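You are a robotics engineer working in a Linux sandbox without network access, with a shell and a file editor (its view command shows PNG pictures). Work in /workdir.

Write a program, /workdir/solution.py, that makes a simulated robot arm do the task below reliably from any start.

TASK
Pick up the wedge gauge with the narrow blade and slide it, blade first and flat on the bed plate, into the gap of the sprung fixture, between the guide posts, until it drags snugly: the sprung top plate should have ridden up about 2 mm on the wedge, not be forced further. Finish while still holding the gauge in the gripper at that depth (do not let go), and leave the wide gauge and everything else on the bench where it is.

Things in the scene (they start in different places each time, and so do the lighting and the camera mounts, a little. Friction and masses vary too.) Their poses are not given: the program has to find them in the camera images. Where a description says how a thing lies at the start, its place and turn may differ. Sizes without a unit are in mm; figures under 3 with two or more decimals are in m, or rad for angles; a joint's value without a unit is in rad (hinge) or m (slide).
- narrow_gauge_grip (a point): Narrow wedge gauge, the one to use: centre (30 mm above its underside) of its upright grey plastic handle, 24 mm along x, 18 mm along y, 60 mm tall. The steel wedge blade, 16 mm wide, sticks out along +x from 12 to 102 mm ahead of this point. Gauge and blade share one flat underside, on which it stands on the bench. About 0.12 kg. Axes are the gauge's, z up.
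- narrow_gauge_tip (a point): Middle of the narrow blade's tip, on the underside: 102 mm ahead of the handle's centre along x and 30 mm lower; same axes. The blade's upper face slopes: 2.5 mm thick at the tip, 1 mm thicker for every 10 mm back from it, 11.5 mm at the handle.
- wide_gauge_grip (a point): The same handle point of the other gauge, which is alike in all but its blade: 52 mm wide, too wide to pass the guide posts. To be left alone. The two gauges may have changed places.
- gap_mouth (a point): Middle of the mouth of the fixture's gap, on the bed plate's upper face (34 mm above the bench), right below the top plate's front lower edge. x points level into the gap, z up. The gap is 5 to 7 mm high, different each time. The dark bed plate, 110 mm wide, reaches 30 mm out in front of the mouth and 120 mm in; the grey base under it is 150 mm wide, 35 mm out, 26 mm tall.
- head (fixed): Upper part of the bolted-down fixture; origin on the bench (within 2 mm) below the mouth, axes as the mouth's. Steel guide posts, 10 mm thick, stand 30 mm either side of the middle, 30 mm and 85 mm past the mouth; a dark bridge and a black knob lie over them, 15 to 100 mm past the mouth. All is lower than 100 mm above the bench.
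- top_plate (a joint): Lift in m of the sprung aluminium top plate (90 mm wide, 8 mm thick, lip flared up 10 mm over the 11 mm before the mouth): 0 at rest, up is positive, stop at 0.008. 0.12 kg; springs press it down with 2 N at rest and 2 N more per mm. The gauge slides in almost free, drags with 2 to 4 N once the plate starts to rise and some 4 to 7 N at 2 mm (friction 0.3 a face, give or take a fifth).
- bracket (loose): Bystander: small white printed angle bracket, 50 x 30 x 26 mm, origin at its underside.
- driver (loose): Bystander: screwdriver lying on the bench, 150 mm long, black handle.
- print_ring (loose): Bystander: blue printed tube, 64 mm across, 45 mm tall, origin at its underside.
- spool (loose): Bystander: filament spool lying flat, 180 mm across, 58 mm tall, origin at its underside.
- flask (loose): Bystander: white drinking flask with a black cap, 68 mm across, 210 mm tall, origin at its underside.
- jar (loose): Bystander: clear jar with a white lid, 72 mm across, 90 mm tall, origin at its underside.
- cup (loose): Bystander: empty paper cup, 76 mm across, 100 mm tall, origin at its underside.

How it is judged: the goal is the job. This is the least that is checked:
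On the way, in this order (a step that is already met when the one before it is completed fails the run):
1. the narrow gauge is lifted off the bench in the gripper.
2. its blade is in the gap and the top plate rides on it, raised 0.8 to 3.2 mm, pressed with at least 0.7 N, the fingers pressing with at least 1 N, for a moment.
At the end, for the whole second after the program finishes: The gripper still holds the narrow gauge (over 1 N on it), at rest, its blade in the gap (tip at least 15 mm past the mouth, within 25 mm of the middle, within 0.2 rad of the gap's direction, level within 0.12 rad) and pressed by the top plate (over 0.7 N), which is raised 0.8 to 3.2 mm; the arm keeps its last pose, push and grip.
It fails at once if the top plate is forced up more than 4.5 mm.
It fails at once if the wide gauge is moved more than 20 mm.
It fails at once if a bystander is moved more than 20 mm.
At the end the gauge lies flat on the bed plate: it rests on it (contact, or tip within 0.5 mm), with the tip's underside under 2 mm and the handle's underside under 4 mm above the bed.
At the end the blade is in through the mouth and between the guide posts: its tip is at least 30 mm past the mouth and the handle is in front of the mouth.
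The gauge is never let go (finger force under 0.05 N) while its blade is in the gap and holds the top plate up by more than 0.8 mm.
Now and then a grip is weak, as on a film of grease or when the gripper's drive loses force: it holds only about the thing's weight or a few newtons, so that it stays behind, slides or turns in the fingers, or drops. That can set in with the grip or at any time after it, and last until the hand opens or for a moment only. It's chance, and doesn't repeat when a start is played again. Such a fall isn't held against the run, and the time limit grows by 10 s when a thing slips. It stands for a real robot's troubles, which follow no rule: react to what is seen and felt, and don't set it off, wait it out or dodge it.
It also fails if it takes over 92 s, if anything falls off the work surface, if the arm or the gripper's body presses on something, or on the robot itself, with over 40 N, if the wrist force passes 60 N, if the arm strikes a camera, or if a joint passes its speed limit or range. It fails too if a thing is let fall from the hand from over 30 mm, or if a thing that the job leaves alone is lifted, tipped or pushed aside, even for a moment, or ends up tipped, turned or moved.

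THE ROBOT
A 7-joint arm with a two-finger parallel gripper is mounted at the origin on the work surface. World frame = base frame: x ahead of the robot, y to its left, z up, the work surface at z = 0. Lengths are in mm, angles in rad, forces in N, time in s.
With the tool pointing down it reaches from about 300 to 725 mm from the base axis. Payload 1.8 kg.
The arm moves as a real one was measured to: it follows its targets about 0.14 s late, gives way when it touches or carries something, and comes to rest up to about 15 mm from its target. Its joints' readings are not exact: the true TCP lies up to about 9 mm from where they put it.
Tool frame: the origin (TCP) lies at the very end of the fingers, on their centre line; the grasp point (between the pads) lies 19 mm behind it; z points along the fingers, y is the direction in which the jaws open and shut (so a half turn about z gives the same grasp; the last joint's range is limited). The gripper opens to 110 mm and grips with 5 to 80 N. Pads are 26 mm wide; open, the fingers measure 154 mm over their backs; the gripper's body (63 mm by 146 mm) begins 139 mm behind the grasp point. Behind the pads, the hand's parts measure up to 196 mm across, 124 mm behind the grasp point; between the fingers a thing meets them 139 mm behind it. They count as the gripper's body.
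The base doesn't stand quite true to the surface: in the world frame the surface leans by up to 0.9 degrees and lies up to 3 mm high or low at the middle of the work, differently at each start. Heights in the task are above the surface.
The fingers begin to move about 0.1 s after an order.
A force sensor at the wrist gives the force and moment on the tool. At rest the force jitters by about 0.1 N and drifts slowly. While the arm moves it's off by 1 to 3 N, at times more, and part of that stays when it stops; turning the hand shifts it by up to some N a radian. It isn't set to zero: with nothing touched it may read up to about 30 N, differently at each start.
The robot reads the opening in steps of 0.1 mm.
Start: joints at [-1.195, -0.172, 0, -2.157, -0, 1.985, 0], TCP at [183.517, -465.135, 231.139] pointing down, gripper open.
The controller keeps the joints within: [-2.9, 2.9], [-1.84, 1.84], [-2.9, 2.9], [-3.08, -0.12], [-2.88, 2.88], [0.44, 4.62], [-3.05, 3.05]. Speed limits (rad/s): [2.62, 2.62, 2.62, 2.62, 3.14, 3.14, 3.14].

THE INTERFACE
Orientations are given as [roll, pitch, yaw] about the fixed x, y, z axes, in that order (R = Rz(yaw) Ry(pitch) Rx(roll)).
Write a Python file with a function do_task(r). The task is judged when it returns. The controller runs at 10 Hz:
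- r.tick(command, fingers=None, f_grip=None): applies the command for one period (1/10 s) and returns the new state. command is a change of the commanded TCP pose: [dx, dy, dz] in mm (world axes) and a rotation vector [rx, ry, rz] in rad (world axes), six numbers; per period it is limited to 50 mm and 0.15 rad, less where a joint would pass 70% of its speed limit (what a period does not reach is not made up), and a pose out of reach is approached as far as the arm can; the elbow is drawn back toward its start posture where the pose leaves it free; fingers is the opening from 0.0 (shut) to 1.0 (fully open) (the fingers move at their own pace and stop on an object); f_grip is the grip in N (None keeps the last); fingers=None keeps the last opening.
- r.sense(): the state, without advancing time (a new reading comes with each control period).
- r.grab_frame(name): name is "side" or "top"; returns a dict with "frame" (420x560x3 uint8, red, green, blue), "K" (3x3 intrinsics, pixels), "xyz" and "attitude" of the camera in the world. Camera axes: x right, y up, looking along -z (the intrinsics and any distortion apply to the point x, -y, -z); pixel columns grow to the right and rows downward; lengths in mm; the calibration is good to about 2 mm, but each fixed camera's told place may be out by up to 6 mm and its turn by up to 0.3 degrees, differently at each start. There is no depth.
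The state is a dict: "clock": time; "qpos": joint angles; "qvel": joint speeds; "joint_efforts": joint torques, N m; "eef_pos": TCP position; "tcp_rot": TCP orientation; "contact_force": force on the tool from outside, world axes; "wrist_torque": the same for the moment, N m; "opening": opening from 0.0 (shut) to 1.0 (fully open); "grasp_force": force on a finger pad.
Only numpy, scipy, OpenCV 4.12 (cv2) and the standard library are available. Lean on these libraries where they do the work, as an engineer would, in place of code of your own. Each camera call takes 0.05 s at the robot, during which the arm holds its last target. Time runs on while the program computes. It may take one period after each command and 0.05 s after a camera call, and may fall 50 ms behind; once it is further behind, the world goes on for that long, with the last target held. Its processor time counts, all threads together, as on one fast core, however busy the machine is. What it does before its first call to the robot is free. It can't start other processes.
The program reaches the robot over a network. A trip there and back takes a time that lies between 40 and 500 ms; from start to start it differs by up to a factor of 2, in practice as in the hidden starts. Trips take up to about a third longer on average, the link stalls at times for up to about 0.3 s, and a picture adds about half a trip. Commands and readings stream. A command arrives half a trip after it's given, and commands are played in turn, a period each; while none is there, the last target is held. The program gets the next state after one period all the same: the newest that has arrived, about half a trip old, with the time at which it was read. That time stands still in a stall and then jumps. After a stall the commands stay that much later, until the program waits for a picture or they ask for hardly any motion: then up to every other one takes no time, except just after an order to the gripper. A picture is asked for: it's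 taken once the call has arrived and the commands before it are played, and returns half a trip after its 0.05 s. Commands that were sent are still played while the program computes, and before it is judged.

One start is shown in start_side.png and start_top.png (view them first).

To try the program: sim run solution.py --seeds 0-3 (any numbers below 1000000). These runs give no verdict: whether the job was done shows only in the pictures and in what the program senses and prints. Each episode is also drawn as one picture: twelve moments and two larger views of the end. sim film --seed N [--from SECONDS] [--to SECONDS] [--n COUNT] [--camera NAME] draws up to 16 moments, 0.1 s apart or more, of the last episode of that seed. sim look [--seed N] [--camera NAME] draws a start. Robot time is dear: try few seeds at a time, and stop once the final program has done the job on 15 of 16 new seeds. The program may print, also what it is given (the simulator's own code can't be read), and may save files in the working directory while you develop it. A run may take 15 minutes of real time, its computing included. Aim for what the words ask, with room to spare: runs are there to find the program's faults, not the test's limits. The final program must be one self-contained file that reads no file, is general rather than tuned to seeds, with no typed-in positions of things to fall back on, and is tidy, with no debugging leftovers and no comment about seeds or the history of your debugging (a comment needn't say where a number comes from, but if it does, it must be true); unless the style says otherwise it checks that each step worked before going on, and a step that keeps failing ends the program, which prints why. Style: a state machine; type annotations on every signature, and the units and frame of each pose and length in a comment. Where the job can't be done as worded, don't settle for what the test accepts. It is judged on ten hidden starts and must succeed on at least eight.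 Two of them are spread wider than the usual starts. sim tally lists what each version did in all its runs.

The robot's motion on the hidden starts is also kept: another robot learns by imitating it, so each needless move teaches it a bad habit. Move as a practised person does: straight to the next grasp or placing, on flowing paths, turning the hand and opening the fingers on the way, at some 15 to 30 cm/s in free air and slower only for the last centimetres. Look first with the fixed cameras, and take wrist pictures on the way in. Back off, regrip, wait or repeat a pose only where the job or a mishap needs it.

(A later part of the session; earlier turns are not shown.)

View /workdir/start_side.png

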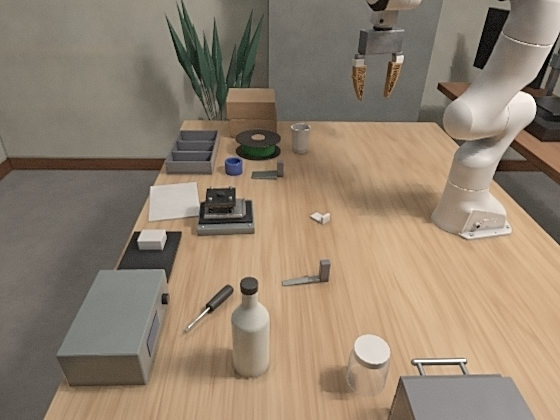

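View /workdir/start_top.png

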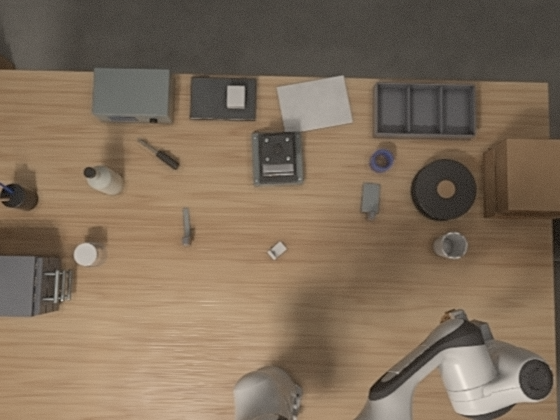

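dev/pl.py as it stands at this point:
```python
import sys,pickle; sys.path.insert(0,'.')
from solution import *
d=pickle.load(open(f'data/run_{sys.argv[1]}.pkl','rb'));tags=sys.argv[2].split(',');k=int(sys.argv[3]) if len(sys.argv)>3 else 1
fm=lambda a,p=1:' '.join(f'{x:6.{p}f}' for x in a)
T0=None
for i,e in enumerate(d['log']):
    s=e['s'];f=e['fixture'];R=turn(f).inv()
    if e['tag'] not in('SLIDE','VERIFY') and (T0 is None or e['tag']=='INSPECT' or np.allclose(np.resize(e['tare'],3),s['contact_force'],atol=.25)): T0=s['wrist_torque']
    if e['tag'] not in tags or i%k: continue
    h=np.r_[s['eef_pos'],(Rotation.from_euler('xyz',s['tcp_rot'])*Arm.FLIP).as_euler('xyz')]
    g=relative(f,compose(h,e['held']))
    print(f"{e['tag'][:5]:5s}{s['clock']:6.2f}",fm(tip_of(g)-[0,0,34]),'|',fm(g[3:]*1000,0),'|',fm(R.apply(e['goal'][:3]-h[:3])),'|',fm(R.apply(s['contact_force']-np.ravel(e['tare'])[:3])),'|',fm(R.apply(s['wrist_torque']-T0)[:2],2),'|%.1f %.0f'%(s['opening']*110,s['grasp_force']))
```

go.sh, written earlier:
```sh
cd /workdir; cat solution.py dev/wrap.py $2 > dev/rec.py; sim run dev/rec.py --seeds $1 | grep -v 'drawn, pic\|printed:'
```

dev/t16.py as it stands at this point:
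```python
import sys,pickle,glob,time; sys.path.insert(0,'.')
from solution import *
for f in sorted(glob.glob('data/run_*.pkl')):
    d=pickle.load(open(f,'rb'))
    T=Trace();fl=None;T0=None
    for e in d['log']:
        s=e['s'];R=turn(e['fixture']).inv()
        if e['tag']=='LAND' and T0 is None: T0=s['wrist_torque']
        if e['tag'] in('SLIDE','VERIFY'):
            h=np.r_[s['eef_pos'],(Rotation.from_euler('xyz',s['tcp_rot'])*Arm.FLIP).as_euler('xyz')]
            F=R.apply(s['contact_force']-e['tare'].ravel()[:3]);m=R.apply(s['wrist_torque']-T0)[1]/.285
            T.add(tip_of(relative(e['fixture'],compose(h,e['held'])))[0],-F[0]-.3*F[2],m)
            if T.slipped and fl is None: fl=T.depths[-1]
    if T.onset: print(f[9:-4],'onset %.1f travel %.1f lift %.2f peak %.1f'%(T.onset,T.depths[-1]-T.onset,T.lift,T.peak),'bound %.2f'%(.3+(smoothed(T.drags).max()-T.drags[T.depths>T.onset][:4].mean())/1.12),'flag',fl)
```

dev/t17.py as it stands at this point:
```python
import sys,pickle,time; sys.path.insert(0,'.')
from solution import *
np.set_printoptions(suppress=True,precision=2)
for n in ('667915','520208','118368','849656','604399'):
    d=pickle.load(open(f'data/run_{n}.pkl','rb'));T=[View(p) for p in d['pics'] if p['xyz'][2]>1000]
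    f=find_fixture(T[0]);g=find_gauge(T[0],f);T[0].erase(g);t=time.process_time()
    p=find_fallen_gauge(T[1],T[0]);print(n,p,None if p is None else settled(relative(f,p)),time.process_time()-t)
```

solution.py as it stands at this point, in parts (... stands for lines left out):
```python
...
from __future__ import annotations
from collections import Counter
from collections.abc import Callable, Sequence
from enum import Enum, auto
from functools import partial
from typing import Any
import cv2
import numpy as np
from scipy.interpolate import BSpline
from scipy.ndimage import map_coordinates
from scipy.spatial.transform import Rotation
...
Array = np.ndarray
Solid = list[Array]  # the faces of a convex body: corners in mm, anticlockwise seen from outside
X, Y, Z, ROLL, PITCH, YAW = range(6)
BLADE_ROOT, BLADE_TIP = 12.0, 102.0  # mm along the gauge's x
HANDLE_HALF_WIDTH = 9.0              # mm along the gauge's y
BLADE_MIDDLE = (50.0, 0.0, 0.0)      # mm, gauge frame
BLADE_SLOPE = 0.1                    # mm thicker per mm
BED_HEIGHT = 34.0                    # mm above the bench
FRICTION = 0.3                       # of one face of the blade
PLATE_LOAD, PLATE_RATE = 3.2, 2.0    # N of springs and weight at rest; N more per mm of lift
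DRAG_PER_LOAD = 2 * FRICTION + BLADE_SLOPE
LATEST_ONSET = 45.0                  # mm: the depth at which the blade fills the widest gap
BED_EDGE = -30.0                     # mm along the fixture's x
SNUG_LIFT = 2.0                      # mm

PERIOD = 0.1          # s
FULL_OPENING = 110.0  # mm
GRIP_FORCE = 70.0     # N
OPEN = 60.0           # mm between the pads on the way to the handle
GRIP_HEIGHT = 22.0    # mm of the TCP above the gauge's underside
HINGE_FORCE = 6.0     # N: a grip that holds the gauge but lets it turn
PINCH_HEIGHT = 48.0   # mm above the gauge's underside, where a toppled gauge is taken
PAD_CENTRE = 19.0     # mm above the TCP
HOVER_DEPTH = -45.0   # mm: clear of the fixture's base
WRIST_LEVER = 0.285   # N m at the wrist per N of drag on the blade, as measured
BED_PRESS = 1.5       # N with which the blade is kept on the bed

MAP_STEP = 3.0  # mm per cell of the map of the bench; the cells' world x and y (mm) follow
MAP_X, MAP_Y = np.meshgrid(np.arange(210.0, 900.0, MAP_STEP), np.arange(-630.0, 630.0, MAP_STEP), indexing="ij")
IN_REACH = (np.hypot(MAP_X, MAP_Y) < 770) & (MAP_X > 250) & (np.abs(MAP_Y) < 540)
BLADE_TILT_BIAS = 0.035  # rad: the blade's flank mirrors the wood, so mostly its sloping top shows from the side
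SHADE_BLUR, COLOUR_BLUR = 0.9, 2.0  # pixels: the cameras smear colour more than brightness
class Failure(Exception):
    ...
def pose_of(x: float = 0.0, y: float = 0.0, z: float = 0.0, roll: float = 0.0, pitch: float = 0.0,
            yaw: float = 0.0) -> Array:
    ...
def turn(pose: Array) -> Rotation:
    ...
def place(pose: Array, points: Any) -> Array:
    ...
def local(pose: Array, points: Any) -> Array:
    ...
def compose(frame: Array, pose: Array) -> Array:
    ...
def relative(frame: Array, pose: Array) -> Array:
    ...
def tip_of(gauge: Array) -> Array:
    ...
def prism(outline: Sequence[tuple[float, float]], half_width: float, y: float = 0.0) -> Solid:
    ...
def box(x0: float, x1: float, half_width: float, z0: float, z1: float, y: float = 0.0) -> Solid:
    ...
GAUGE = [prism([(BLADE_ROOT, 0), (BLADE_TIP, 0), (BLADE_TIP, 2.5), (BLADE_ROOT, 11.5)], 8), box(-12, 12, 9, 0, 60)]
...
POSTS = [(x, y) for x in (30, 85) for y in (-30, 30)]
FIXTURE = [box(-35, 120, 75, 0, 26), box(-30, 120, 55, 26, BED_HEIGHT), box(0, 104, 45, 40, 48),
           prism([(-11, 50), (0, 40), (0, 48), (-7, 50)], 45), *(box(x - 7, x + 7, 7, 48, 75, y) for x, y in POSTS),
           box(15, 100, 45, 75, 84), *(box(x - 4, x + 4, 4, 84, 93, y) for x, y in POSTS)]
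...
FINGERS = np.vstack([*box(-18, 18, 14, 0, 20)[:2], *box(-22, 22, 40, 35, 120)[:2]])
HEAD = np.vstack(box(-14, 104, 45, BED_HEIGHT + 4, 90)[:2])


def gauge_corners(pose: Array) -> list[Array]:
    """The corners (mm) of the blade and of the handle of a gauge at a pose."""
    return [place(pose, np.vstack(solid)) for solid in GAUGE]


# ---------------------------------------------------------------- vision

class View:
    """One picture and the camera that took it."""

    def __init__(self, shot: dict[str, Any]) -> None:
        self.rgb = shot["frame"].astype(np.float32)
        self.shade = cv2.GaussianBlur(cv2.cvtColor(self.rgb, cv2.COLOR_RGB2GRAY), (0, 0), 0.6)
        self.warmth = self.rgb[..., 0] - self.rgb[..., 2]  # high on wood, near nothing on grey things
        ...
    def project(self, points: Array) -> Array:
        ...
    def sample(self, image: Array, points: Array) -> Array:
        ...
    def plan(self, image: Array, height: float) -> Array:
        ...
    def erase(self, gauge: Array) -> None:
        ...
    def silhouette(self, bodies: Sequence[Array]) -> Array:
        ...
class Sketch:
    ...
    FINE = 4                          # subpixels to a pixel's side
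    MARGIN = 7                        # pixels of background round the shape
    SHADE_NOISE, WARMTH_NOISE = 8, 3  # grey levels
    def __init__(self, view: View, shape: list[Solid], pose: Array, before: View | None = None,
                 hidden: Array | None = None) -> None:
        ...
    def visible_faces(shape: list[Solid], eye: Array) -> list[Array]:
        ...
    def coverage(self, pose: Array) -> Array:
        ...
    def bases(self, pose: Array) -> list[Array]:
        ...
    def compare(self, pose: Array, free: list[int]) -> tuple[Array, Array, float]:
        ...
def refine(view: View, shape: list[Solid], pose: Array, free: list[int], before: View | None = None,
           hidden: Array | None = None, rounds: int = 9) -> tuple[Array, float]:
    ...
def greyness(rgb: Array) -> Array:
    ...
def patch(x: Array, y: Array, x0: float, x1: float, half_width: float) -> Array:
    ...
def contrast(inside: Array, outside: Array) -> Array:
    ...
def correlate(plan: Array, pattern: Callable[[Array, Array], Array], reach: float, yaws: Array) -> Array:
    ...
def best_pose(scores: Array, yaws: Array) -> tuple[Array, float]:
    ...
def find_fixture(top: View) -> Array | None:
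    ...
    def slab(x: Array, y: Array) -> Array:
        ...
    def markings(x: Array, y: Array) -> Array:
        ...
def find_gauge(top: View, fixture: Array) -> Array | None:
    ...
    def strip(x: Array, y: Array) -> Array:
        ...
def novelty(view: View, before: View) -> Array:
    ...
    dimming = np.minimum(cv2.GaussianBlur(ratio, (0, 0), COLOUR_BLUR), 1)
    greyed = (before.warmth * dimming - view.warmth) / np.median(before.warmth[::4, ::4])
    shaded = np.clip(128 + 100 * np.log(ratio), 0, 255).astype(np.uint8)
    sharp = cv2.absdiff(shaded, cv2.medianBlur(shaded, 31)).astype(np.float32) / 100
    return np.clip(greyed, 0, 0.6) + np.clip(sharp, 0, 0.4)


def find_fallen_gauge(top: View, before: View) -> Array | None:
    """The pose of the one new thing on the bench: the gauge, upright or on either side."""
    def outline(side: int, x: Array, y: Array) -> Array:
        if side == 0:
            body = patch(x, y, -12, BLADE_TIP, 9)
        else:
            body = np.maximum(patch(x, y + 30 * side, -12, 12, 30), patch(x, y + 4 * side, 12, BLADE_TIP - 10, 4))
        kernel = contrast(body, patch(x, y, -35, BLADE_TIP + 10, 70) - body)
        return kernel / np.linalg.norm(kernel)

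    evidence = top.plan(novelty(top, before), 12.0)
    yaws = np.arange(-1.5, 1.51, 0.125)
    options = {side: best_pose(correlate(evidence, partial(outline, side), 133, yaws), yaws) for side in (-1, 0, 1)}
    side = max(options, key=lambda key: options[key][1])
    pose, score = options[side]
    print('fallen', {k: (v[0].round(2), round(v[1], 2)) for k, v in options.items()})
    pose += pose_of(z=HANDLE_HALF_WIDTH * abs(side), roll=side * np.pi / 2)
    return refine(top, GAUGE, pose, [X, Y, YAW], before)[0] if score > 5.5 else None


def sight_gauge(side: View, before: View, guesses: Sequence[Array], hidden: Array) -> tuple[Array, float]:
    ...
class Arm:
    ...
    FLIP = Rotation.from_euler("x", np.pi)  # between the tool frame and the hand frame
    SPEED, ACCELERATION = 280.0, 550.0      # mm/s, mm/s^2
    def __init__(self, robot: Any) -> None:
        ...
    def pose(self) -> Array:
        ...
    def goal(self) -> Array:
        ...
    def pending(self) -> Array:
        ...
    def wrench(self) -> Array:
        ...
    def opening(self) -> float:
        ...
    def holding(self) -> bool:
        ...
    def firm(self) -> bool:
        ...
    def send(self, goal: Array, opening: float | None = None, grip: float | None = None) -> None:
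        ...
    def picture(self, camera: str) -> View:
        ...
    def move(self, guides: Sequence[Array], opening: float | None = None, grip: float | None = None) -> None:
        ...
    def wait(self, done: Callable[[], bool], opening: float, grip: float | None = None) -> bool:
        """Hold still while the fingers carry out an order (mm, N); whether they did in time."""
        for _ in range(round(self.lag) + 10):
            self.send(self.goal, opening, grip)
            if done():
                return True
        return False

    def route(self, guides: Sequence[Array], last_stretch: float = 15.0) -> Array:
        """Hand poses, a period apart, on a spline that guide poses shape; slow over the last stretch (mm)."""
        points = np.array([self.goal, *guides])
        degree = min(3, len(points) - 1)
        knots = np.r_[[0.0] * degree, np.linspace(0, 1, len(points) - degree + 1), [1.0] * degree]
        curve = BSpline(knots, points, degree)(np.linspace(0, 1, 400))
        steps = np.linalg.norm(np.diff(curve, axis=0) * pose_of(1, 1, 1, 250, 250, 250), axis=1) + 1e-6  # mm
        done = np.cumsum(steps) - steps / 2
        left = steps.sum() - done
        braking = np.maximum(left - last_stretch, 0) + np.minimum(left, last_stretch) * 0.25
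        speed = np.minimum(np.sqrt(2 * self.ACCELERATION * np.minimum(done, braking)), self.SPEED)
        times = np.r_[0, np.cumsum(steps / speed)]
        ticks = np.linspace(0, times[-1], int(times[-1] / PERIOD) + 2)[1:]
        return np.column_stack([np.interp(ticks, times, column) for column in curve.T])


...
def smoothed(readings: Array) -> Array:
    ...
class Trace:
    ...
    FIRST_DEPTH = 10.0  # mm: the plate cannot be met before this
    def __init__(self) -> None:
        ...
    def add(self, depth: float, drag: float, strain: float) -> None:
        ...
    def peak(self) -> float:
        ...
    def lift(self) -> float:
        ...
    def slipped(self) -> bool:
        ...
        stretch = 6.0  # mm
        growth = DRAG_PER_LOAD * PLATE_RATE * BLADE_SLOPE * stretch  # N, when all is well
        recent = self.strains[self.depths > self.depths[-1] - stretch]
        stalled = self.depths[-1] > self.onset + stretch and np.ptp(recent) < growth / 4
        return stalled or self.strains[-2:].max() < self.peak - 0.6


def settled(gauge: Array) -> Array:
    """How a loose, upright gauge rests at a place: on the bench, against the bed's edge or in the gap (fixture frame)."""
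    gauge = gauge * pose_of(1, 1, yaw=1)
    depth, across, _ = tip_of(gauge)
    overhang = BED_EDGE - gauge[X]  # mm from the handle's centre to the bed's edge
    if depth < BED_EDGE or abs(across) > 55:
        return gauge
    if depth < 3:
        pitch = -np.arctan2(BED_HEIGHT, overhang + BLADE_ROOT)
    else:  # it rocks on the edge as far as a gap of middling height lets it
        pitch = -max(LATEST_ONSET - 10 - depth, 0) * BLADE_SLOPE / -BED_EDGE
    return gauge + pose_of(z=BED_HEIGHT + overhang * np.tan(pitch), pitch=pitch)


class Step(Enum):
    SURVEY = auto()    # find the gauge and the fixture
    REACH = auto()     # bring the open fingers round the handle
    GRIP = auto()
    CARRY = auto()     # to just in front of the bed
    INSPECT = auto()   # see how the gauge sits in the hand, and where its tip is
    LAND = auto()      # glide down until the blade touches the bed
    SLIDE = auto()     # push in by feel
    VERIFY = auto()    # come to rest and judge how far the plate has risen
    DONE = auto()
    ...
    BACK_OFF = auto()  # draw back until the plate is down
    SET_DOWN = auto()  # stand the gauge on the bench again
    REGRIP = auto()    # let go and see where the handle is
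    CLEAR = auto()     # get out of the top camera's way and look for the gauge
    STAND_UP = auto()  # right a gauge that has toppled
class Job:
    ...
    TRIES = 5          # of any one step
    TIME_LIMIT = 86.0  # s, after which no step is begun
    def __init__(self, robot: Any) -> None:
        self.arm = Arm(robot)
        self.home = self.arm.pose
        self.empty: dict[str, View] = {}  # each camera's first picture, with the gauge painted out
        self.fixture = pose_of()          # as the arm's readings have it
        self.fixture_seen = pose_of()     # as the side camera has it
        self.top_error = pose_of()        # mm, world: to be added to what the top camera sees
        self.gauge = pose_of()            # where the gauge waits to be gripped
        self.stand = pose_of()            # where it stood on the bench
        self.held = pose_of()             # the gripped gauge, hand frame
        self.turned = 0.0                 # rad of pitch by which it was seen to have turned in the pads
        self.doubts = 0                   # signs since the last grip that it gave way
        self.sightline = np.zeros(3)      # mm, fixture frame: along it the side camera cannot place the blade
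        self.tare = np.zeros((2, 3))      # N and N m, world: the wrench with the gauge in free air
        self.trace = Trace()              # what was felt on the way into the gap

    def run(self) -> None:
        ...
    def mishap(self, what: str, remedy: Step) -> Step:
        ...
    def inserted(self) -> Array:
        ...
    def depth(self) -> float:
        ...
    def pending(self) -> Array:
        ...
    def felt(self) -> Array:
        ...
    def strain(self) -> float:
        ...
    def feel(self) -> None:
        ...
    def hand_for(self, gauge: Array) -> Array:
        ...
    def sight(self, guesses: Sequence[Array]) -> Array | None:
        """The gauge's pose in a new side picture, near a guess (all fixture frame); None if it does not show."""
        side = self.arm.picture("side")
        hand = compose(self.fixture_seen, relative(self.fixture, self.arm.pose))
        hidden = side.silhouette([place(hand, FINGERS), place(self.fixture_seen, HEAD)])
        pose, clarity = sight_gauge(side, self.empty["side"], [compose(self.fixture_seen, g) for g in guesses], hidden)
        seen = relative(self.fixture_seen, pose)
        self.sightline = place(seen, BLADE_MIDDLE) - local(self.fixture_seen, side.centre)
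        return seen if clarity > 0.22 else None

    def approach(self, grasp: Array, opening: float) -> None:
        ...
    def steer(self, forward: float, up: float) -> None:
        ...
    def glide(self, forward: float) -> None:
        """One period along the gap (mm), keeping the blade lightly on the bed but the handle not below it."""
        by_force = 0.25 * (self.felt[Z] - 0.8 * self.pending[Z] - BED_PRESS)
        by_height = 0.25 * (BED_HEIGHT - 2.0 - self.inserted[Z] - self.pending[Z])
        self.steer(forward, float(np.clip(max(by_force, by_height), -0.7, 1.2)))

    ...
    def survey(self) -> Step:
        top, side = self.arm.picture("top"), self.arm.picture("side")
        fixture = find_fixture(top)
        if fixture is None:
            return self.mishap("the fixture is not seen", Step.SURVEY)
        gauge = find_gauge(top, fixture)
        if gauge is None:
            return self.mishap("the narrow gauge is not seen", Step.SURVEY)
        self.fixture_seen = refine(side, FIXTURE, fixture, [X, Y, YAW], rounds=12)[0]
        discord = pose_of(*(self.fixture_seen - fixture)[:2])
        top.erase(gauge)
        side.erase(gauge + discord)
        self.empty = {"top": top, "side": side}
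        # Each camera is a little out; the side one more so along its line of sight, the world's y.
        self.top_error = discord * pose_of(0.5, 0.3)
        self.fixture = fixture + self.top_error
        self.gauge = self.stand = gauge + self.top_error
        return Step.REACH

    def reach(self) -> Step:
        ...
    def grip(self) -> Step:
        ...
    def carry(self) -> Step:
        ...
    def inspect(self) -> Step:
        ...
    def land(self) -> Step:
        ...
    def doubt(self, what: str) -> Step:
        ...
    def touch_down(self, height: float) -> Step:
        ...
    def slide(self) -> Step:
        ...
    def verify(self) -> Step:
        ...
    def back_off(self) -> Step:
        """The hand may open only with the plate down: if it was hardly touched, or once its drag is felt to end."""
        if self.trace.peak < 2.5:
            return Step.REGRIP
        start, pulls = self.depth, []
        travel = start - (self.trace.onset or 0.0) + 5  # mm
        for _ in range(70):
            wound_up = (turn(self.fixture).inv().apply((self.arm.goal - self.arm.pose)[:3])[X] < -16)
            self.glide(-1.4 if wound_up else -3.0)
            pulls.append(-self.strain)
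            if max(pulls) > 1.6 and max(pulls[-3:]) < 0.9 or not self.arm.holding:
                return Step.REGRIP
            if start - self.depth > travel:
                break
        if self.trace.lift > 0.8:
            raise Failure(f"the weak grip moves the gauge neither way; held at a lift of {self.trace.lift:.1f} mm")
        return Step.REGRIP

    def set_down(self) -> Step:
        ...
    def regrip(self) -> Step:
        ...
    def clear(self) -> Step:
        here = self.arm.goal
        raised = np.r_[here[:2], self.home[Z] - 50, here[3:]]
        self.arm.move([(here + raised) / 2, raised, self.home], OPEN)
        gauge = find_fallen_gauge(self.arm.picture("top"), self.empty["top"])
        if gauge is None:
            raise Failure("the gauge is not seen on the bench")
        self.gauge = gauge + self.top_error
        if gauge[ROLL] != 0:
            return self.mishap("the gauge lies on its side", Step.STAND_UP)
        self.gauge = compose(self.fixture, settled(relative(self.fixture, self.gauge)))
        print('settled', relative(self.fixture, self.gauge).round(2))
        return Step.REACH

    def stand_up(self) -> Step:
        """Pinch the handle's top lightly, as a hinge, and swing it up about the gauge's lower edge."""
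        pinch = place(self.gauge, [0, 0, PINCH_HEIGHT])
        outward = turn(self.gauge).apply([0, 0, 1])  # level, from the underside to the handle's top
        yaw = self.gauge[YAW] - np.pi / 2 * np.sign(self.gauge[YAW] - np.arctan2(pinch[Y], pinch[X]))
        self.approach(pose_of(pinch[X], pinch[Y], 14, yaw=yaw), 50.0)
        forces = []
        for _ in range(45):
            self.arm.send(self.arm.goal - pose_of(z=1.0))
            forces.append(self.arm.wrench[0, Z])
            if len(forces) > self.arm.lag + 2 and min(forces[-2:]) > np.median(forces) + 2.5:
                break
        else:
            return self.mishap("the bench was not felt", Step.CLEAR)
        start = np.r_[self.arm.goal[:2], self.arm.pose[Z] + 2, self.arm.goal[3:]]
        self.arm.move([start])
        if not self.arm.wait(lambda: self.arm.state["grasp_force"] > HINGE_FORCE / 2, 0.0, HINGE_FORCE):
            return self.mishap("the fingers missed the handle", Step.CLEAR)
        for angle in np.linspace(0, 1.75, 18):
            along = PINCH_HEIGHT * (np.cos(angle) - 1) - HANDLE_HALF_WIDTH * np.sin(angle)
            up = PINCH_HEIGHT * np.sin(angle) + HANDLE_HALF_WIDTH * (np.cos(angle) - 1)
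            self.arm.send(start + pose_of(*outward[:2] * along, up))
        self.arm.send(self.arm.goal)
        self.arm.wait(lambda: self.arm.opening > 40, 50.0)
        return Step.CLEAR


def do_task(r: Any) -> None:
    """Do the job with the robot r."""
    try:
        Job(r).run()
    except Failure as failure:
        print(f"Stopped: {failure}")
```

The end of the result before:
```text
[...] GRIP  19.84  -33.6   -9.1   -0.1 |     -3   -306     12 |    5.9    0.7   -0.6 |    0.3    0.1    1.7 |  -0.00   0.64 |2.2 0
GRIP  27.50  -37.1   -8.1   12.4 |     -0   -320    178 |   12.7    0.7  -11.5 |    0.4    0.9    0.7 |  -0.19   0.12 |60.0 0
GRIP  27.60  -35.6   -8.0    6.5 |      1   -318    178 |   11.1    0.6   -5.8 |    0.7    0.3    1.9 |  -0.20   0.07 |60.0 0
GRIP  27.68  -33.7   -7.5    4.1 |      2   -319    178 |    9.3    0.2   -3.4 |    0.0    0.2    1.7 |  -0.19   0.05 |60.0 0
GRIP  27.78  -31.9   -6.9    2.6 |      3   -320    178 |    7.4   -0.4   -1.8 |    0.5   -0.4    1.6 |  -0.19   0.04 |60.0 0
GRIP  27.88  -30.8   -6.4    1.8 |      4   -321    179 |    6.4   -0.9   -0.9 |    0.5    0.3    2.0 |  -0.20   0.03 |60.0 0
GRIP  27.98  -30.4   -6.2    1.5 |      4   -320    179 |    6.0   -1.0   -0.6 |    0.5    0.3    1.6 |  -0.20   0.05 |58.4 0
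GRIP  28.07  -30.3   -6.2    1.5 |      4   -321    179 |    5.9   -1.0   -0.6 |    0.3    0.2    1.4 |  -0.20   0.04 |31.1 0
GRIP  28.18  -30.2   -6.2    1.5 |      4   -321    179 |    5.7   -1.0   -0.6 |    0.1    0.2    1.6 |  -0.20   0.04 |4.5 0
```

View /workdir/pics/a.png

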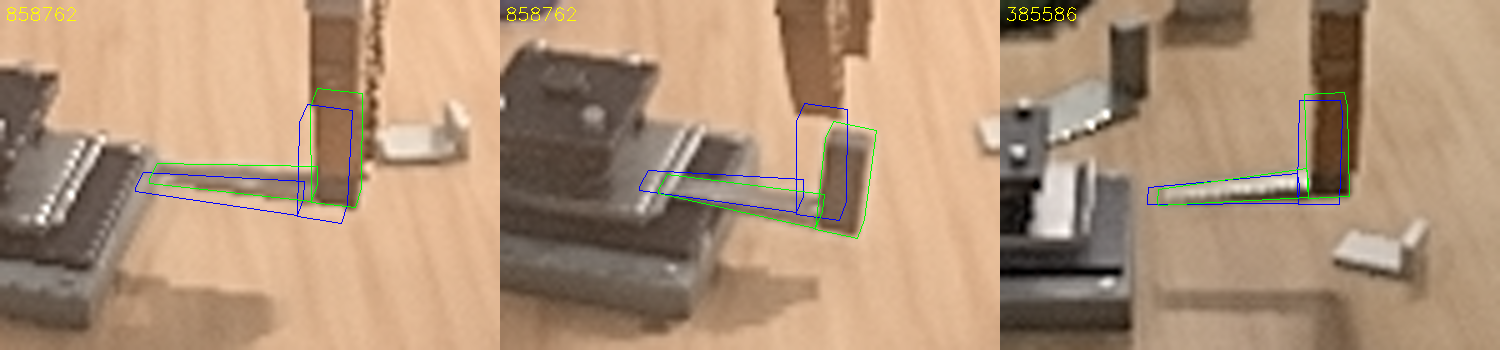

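```bash
cd /workdir; python - <<'E'
s=open('solution.py').read()
def rep(a,b):
    global s
    assert s.count(a)==1,a
    s=s.replace(a,b)
def cut(a,b,new):
    global s
    i=s.index(a);j=s.index(b,i);s=s[:i]+new+s[j:]
i=s.index('def settled');j=s.index('class Step(');s=s[:i]+s[j:]
rep('''

# ---------------------------------------------------------------- vision''','''

def settled(gauge: Array) -> Array:
    """How a loose, upright gauge rests at a place (fixture frame): on the bench, or across the bed's edge."""
    gauge = gauge * pose_of(1, 1, yaw=1)
    depth, across, _ = tip_of(gauge)
    if depth < BED_EDGE or abs(across) > 55:
        return gauge
    # The handle sinks until it meets the bench, or the blade meets the plate (in a middling gap) or its lip.
    overhang = BED_EDGE - gauge[X]
    room = max(3.5 - depth * (BLADE_SLOPE if depth > 0 else 10 / 11), 0)  # mm
    slope = min(BED_HEIGHT / max(overhang + BLADE_ROOT, 1), room / (min(depth, 0) - BED_EDGE + 1e-3))
    return gauge + pose_of(z=BED_HEIGHT - overhang * slope, pitch=-np.arctan(slope))


# ---------------------------------------------------------------- vision''')
cut('def find_fallen_gauge','    def outline','''def find_fallen_gauge(top: View, before: View, fixture: Array) -> Array | None:
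    """The pose of the one new thing on the bench: the gauge, upright, leaning on the bed or on either side."""
''')
rep('''    pose += pose_of(z=HANDLE_HALF_WIDTH * abs(side), roll=side * np.pi / 2)
    return refine(top, GAUGE, pose, [X, Y, YAW], before)[0] if score > 5.5 else None
''','''    if score < 5.5:
        return None
    pose += pose_of(z=HANDLE_HALF_WIDTH * abs(side), roll=side * np.pi / 2)
    for _ in range(3):
        pose = refine(top, GAUGE, pose, [X, Y, YAW], before)[0]
        if side == 0:
            pose = compose(fixture, settled(relative(fixture, pose)))
    return pose
''')
rep('''        self.top_error = pose_of()        # mm, world: to be added to what the top camera sees
''','''        self.fixture_top = pose_of()      # as the top camera has it
''')
s=s.replace('fixture_seen','fixture_side')
rep('''        self.top_error = discord * pose_of(0.5, 0.3)
        self.fixture = fixture + self.top_error
        self.gauge = self.stand = gauge + self.top_error
''','''        shift = discord * pose_of(0.5, 0.3)
        self.fixture_top, self.fixture = fixture, fixture + shift
        self.gauge = self.stand = gauge + shift
''')
cut('        gauge = find_fallen_gauge(','    def stand_up','''        gauge = find_fallen_gauge(self.arm.picture("top"), self.empty["top"], self.fixture_top)
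        if gauge is None:
            raise Failure("the gauge is not seen on the bench")
        self.gauge = gauge + pose_of(*(self.fixture - self.fixture_top)[:3])
        print('settled', relative(self.fixture, self.gauge).round(2))
        if abs(gauge[ROLL]) > 1:
            return self.mishap("the gauge lies on its side", Step.STAND_UP)
        return Step.REACH

''')
rep('''lambda: self.arm.state["grasp_force"] > HINGE_FORCE / 2, 0.0, HINGE_FORCE):
''','''lambda: self.arm.opening < 27, 0.0, HINGE_FORCE) or self.arm.opening < 15:
''')
rep('''            self.glide(-1.4 if wound_up else -3.0)
''','''            self.glide(-1.0 if wound_up else -3.0)
''')
rep('by_height = 0.25 * (BED_HEIGHT - 2.0','by_height = 0.4 * (BED_HEIGHT - 2.0')
open('solution.py','w').write(s)
E
sed -i 's/find_fallen_gauge(T\[1\],T\[0\])/find_fallen_gauge(T[1],T[0],f)/; s/settled(relative(f,p))/relative(f,p)/' dev/t17.py; OPENBLAS_NUM_THREADS=1 python dev/t17.py | grep -v fallen
python - <<'E'
import pickle,glob,numpy as np
for f in glob.glob('data/run_*'):
    d=pickle.load(open(f,'rb'));h=[e['held'] for e in d['log'] if e['tag']=='CARRY']
    if h: print(h[0][[0,2]].round(1),end=' ')
E
echo 'Job.TRIES=2' | tee -a dev/f_carry.py >> dev/f_land.py; bash dev/go.sh 14 dev/f_carry.py | grep -v fallen; bash dev/go.sh 16 dev/f_land.py| grep -v fallen
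```

```text
667915 [464.13 -72.67   9.    -1.57   0.     0.31] [-180.13   -9.32    9.     -1.57    0.      0.05] 0.38839403799999994
520208 [376.98 239.41   9.     1.57   0.    -0.13] [-246.87   11.98    9.      1.57    0.      0.19] 0.3619300080000001
118368 [438.07 -73.66   4.44   0.    -0.35  -0.1 ] [-109.95    5.26    4.44    0.     -0.35    0.01] 0.41779705200000006
849656 None None 0.3530690810000001
604399 [ 441.99 -350.14    0.      0.      0.     -0.36] [-254.38 -407.66    0.      0.      0.     -0.57] 0.38421730600000004
[  1.3 -23.6] [  2.4 -23.7] [  0.5 -23.7] [  1.3 -19.2] [ -1.7 -24.1] [ -1.5 -24.3] [  3.1 -23.1] [  2.3 -24.2] [ -1.6 -23.7] [ -1.2 -24.1] [ -1.4 -24.3] [  3.8 -23.2] [  1.9 -22.7] [ -1.6 -23.7] [  3.3 -22.7] [  2.  -23.2] [  3.  -20.5] [  0.7 -24.3] [  5.7 -22. ] [ -1.4 -24.3] [ -1.5 -24.8] [  1.3 -23.6] [  2.4 -24.3] [  1.3 -23.5] seed 14: ran (37.18 s, 2.1 s of it while the program computed)
  peaks (forces smoothed over 0.04 s; joint_speed as a share of its limit): {'wrist_N': 9.48, 'joint_speed': 0.29}
       FAULT on at 7.5
    8.2 s: the gauge is lost on the way; next CLEAR
    settled [-180.38   -9.52    9.     -1.57    0.      0.06]
    12.2 s: the gauge lies on its side; next STAND_UP
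    settled [-181.46  -69.9     9.     -1.57    0.      0.18]
    25.7 s: the gauge lies on its side; next STAND_UP
    Stopped: CLEAR was tried 2 times and the job is still not done
    log 155361 lag 7.4 end [-179.943  -81.386   18.287    0.003   -0.003   -1.4  ] [ 3.2  1.2 -1.5]
1 run
seed 16: ran (21.81 s, 1.53 s of it while the program computed)
  peaks (forces smoothed over 0.04 s; joint_speed as a share of its limit): {'wrist_N': 7.91, 'joint_speed': 0.32}
      clarity 0.71 inspect [ -1.5 -13.5   0. ] 0.009 0
       FAULT on at 11.0
    11.5 s: the grip gave way over the bed; next CARRY
    11.7 s: the gauge is lost on the way; next CLEAR
    settled [-107.97    4.84    5.01   -0.     -0.36    0.01]
    Stopped: CARRY was tried 2 times and the job is still not done
    log 288105 lag 6.3 end [-107.966    4.609    5.01     0.001   -0.356    0.007] [ 0.2 -0.1  1.5]
1 run
```

```bash
cd /workdir; python dev/pl.py 155361 STAND_UP | sed -n 56,105p | cut -c1-33,56-;  sim film --seed 14 --from 19.4 --to 21.6 --n 4
```

```text
STAND 18.35 -175.5  -60.6  -56.4  |   -1.0   -0.9   -4.2 |    1.6    2.2    3.9 |   0.31   0.45 |50.0 3
STAND 18.41 -175.5  -60.6  -56.4  |   -1.0   -0.9   -0.6 |    1.5    2.2    4.6 |   0.36   0.50 |50.0 3
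STAND 18.50 -175.4  -60.6  -56.5  |   -1.0   -0.9    1.6 |    1.5    2.6    5.3 |   0.41   0.58 |50.0 3
STAND 18.64 -175.4  -60.6  -56.5  |   -1.0   -0.9    2.5 |    0.9    2.9    6.4 |   0.49   0.69 |50.0 4
STAND 18.77 -175.3  -60.7  -56.5  |   -1.0   -0.9    2.5 |    0.7    2.9    7.4 |   0.52   0.77 |50.0 4
STAND 18.87 -175.3  -60.7  -56.5  |   -1.0   -0.9    2.5 |    0.6    2.8    7.6 |   0.51   0.75 |50.0 4
STAND 18.97 -175.3  -60.7  -56.4  |   -1.0   -0.9    2.5 |    0.7    2.5    7.1 |   0.54   0.75 |50.0 4
STAND 19.07 -175.1  -60.7  -56.2  |   -1.2   -0.8    2.3 |    0.9    2.9    5.2 |   0.52   0.78 |50.0 3
STAND 19.18 -175.1  -60.8  -56.1  |   -1.2   -0.8    2.3 |    0.6    2.6    4.6 |   0.52   0.74 |50.0 3
STAND 19.27 -175.0  -60.8  -56.1  |   -1.2   -0.8    2.2 |    0.9    2.9    4.4 |   0.51   0.71 |50.0 3
STAND 19.38 -173.6  -61.1  -55.4  |   -2.6   -0.5    1.8 |    4.8    1.1   -0.6 |  -0.02  -0.58 |27.3 0
STAND 19.48 -173.8  -61.4  -55.5  |   -2.4   -0.3    1.8 |    3.6    2.3    0.5 |   0.30  -0.09 |23.1 6
STAND 19.57 -173.8  -61.4  -55.4  |   -2.4   -0.3    1.8 |    3.5    2.1    0.1 |   0.22  -0.09 |23.1 6
STAND 19.68 -173.8  -61.4  -55.4  |   -2.4   -0.3    1.8 |    3.7    2.3    0.7 |   0.24  -0.09 |23.1 6
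STAND 19.76 -173.8  -61.4  -55.4  |   -2.3   -1.5    6.7 |    3.7    2.3    0.7 |   0.25  -0.10 |23.1 6
STAND 19.86 -173.8  -61.4  -55.4  |   -2.2   -3.1   11.5 |    3.6    2.1    1.0 |   0.26  -0.12 |23.1 6
STAND 19.96 -173.8  -61.4  -55.4  |   -2.1   -5.3   16.0 |    3.6    2.1    1.3 |   0.26  -0.13 |23.1 6
STAND 20.07 -173.7  -61.4  -55.4  |   -1.9   -7.9   20.3 |    3.7    2.5    1.1 |   0.28  -0.13 |23.1 6
STAND 20.17 -173.7  -61.4  -55.4  |   -1.7  -10.9   24.4 |    3.7    2.5    1.5 |   0.29  -0.14 |23.1 6
STAND 20.27 -173.7  -61.4  -55.4  |   -1.5  -14.3   28.0 |    3.4    2.8    1.3 |   0.43  -0.10 |23.1 6
STAND 20.31 -173.7  -61.4  -55.3  |   -1.4  -18.1   31.3 |    3.5    2.7    0.7 |   0.41  -0.03 |23.1 6
STAND 20.31 -173.7  -61.4  -55.3  |   -1.1  -22.2   34.2 |    3.5    2.7    0.7 |   0.41  -0.03 |23.1 6
STAND 20.54 -176.2  -64.8  -53.7  |    0.8  -23.3   35.0 |    3.7    1.4   -3.0 |   0.06  -0.02 |23.1 6
STAND 20.64 -177.5  -67.4  -51.0  |    1.8  -25.2   34.2 |    4.0    1.1   -2.5 |   0.05  -0.00 |23.1 6
STAND 20.76 -178.0  -70.9  -46.2  |    2.0  -26.6   31.0 |    3.0    1.6   -3.1 |   0.04  -0.02 |23.1 6
STAND 20.86 -177.9  -74.0  -41.6  |    1.7  -28.5   27.6 |    3.7    1.5   -2.8 |   0.05  -0.02 |23.1 6
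STAND 20.96 -177.5  -77.4  -37.3  |    1.6  -30.1   23.9 |    4.0    1.6   -3.5 |   0.06  -0.03 |23.1 6
STAND 21.05 -177.3  -80.7  -34.0  |    1.6  -31.8   20.5 |    3.5    1.7   -2.4 |   0.06  -0.02 |23.1 6
STAND 21.15 -177.0  -84.6  -31.0  |    1.6  -32.9   17.1 |    3.2    1.8   -3.2 |   0.07  -0.03 |23.1 6
STAND 21.24 -176.7  -88.4  -28.8  |    1.7  -34.1   13.9 |    2.8    1.9   -2.8 |   0.07  -0.02 |23.1 6
STAND 21.33 -176.4  -92.2  -27.0  |    1.7  -35.0   10.6 |    3.4    1.0   -2.5 |   0.05  -0.02 |23.1 6
STAND 21.42 -176.1  -95.8  -25.5  |    1.4  -31.5    9.1 |    3.6    1.2   -3.3 |   0.05  -0.02 |23.1 6
STAND 21.55 -175.7 -101.4  -23.1  |    1.2  -25.8    6.8 |    3.6    1.4   -2.8 |   0.05  -0.02 |23.1 6
STAND 21.65 -175.6 -105.6  -21.5  |    1.1  -21.6    5.3 |    3.6    1.7   -3.0 |   0.06  -0.01 |23.1 6
STAND 21.73 -175.5 -109.2  -20.4  |    1.1  -18.1    4.2 |    4.3    2.5   -2.8 |   0.07  -0.01 |23.1 6
STAND 21.88 -175.9 -115.3  -18.7  |    1.5  -11.9    2.6 |    3.7    1.5   -3.1 |   0.06  -0.01 |23.1 6
STAND 21.98 -176.4 -119.6  -18.0  |    2.1   -7.7    2.0 |    3.8    1.1   -2.6 |   0.01   0.01 |23.1 6
STAND 22.05 -176.6 -121.9  -17.6  |    2.3   -5.4    1.7 |    3.1    1.2   -1.6 |  -0.02   0.01 |37.1 0
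STAND 22.15 -175.9 -123.3  -16.8  |    1.6   -4.1    1.0 |    3.3    1.3   -1.5 |  -0.00  -0.00 |48.4 0
STAND 26.29 -540.4 -413.3  171.2  |   -0.5   -3.7    2.8 |    3.7    1.3   -1.5 |   0.03  -0.02 |60.0 0
STAND 26.44 -540.4 -413.3  171.2  |    3.8   -0.2    1.8 |    3.4    1.5   -1.3 |   0.03  -0.02 |60.0 0
STAND 26.54 -540.4 -413.3  171.2  |   12.0    6.4   -0.3 |    3.5    1.6   -1.3 |   0.03  -0.01 |60.0 0
STAND 26.62 -540.4 -413.3  171.2  |   24.3   16.4   -3.5 |    3.6    1.5   -1.5 |   0.03  -0.02 |60.0 0
STAND 26.73 -540.4 -413.3  171.2  |   40.7   29.8   -7.6 |    3.3    1.6   -1.5 |   0.02  -0.01 |60.0 0
STAND 26.82 -539.7 -413.0  171.3  |   60.5   46.1  -12.9 |    2.6    1.5   -1.5 |   0.02   0.03 |57.0 0
STAND 26.89 -537.8 -412.3  171.4  |   80.2   62.7  -18.6 |    2.0    0.9   -1.2 |   0.00   0.08 |51.7 0
STAND 26.99 -531.3 -410.3  171.2  |   95.8   78.2  -24.0 |    2.1    1.0   -0.9 |  -0.03   0.09 |50.2 0
STAND 27.14 -513.9 -401.2  165.1  |  100.9   86.8  -24.4 |    2.3    0.6   -0.2 |  -0.10   0.09 |50.0 0
STAND 27.20 -504.8 -394.8  160.9  |  113.3   97.9  -26.4 |    2.5   -0.2   -1.1 |  -0.10   0.08 |50.0 0
STAND 27.28 -489.0 -383.8  154.8  |  119.0  104.3  -26.5 |    4.4   -0.6    0.0 |  -0.11   0.02 |50.0 0
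picture: /workdir/pics/part_3_14.png
```

```bash
cd /workdir; python - <<'E'
s=open('solution.py').read()
def rep(a,b):
    global s
    assert s.count(a)==1,a
    s=s.replace(a,b)
def cut(a,b,new):
    global s
    i=s.index(a);j=s.index(b,i);s=s[:i]+new+s[j:]
cut('    def stand_up','def do_task','''    def stand_up(self) -> Step:
        """Take the handle with the hand leaning over its top end, and roll the gauge up onto its underside."""
        side = np.sign(self.gauge[ROLL])
        lean, roll = 0.55, 1.35  # rad; from the rest of the quarter turn the gauge tips upright by itself
        edge = compose(self.gauge, pose_of(y=-side * HANDLE_HALF_WIDTH, roll=-self.gauge[ROLL]))  # level, on the bench
        quarter = -np.pi / 2 * np.sign(edge[YAW] - np.arctan2(edge[Y], edge[X]))  # jaws along the blade
        pinch = compose(pose_of(0, -side * 40, 21, roll=side * lean), pose_of(yaw=quarter))  # edge frame
        self.approach(compose(edge, pinch), 50.0)
        if not self.arm.touch_below():
            return self.mishap("the bench was not felt", Step.CLEAR)
        if not self.arm.wait(lambda: self.arm.opening < 27, 0.0, GRIP_FORCE / 2) or self.arm.opening < 15:
            return self.mishap("the fingers missed the handle", Step.CLEAR)
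        hand = relative(edge, self.arm.pose)
        self.arm.move([compose(compose(edge, pose_of(z=up, roll=-side * roll * share)), hand)
                       for up, share in ((15, 0), (20, 0.33), (20, 0.67), (18, 1), (10, 1))])
        self.arm.touch_below()
        self.arm.wait(lambda: self.arm.opening > 40, 50.0)
        self.arm.move([compose(self.arm.goal, pose_of(z=70))])
        return Step.CLEAR


''')
rep('''    def route(self''','''    def touch_below(self) -> bool:
        """Sink slowly until something bears the hand up, then ease off; whether it did within 40 mm."""
        forces = []
        for _ in range(40):
            self.send(self.goal - pose_of(z=1.0))
            forces.append(self.wrench[0, Z])
            if len(forces) > self.lag + 2 and min(forces[-2:]) > np.median(forces) + 2.0:
                self.move([self.goal + pose_of(z=self.lag + 2)])
                return True
        return False

    def route(self''')
rep('''HINGE_FORCE = 6.0     # N: a grip that holds the gauge but lets it turn
PINCH_HEIGHT = 48.0   # mm above the gauge's underside, where a toppled gauge is taken
''','''LIGHT_GRIP = 6.0      # N: holds the gauge, yet lets the bench turn it level
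''')
rep('0.0, HINGE_FORCE)','0.0, LIGHT_GRIP)')
open('solution.py','w').write(s)
E
sed -i 's/TRIES=2/TRIES=3/' dev/f_carry.py dev/f_land.py;  bash dev/go.sh 14-15 dev/f_carry.py | grep -v fallen; bash dev/go.sh 16 dev/f_land.py| grep -v fallen
```

```text
seed 14: ran (56.23 s, 2.6 s of it while the program computed)
  peaks (forces smoothed over 0.04 s; joint_speed as a share of its limit): {'wrist_N': 20.52, 'joint_speed': 0.57}
       FAULT on at 7.5
    8.2 s: the gauge is lost on the way; next CLEAR
    settled [-180.26   -9.28    9.     -1.57    0.      0.05]
    12.3 s: the gauge lies on its side; next STAND_UP
    settled [-180.82  -13.63    0.      0.      0.      0.03]
      clarity 0.75 35.2 s: the gauge is lost; next CLEAR
    settled [-179.98   -8.03    0.      0.      0.      0.02]
      clarity 0.71 inspect [-0.4 -0.6  0. ] -0.029 0
    land 1.1
    Snug: plate lift 1.9 mm, drag 4.5 N, hand at depth 57 mm
    log 538232 lag 7.4 end [-44.757  -0.222  34.718   0.      0.015   0.001] [-5.   0.5  2.4]
seed 15: ran (52.11 s, 2.08 s of it while the program computed)
  peaks (forces smoothed over 0.04 s; joint_speed as a share of its limit): {'wrist_N': 8.65, 'joint_speed': 0.72}
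       FAULT on at 8.7
    9.6 s: the gauge is lost on the way; next CLEAR
    settled [-249.29   12.58    9.      1.57    0.      0.15]
    14.0 s: the gauge lies on its side; next STAND_UP
    settled [-253.59   18.65    0.      0.      0.      0.14]
      clarity 0.75 inspect [ 2.4 -0.   0. ] 0.003 0
    land 0.9
    Snug: plate lift 1.9 mm, drag 4.3 N, hand at depth 58 mm
    log 632584 lag 8.0 end [-43.68    1.033  34.698  -0.003   0.013   0.001] [-5.5 -0.1  2.4]
2 run
seed 16: ran (32.42 s, 1.58 s of it while the program computed)
  peaks (forces smoothed over 0.04 s; joint_speed as a share of its limit): {'wrist_N': 7.91, 'joint_speed': 0.47}
      clarity 0.71 inspect [ -1.9 -13.7   0. ] 0.012 0
       FAULT on at 11.0
    11.5 s: the grip gave way over the bed; next CARRY
    11.7 s: the gauge is lost on the way; next CLEAR
    settled [-108.86    5.      4.49    0.     -0.36    0.01]
      clarity 0.73 inspect [ 2.  -2.3 -0. ] -0.027 0
    land 0.7
    Snug: plate lift 1.9 mm, drag 4.8 N, hand at depth 61 mm
    log 77826 lag 6.4 end [-40.627   0.288  34.964   0.001   0.015   0.   ] [-5.5  0.   2.6]
1 run
```

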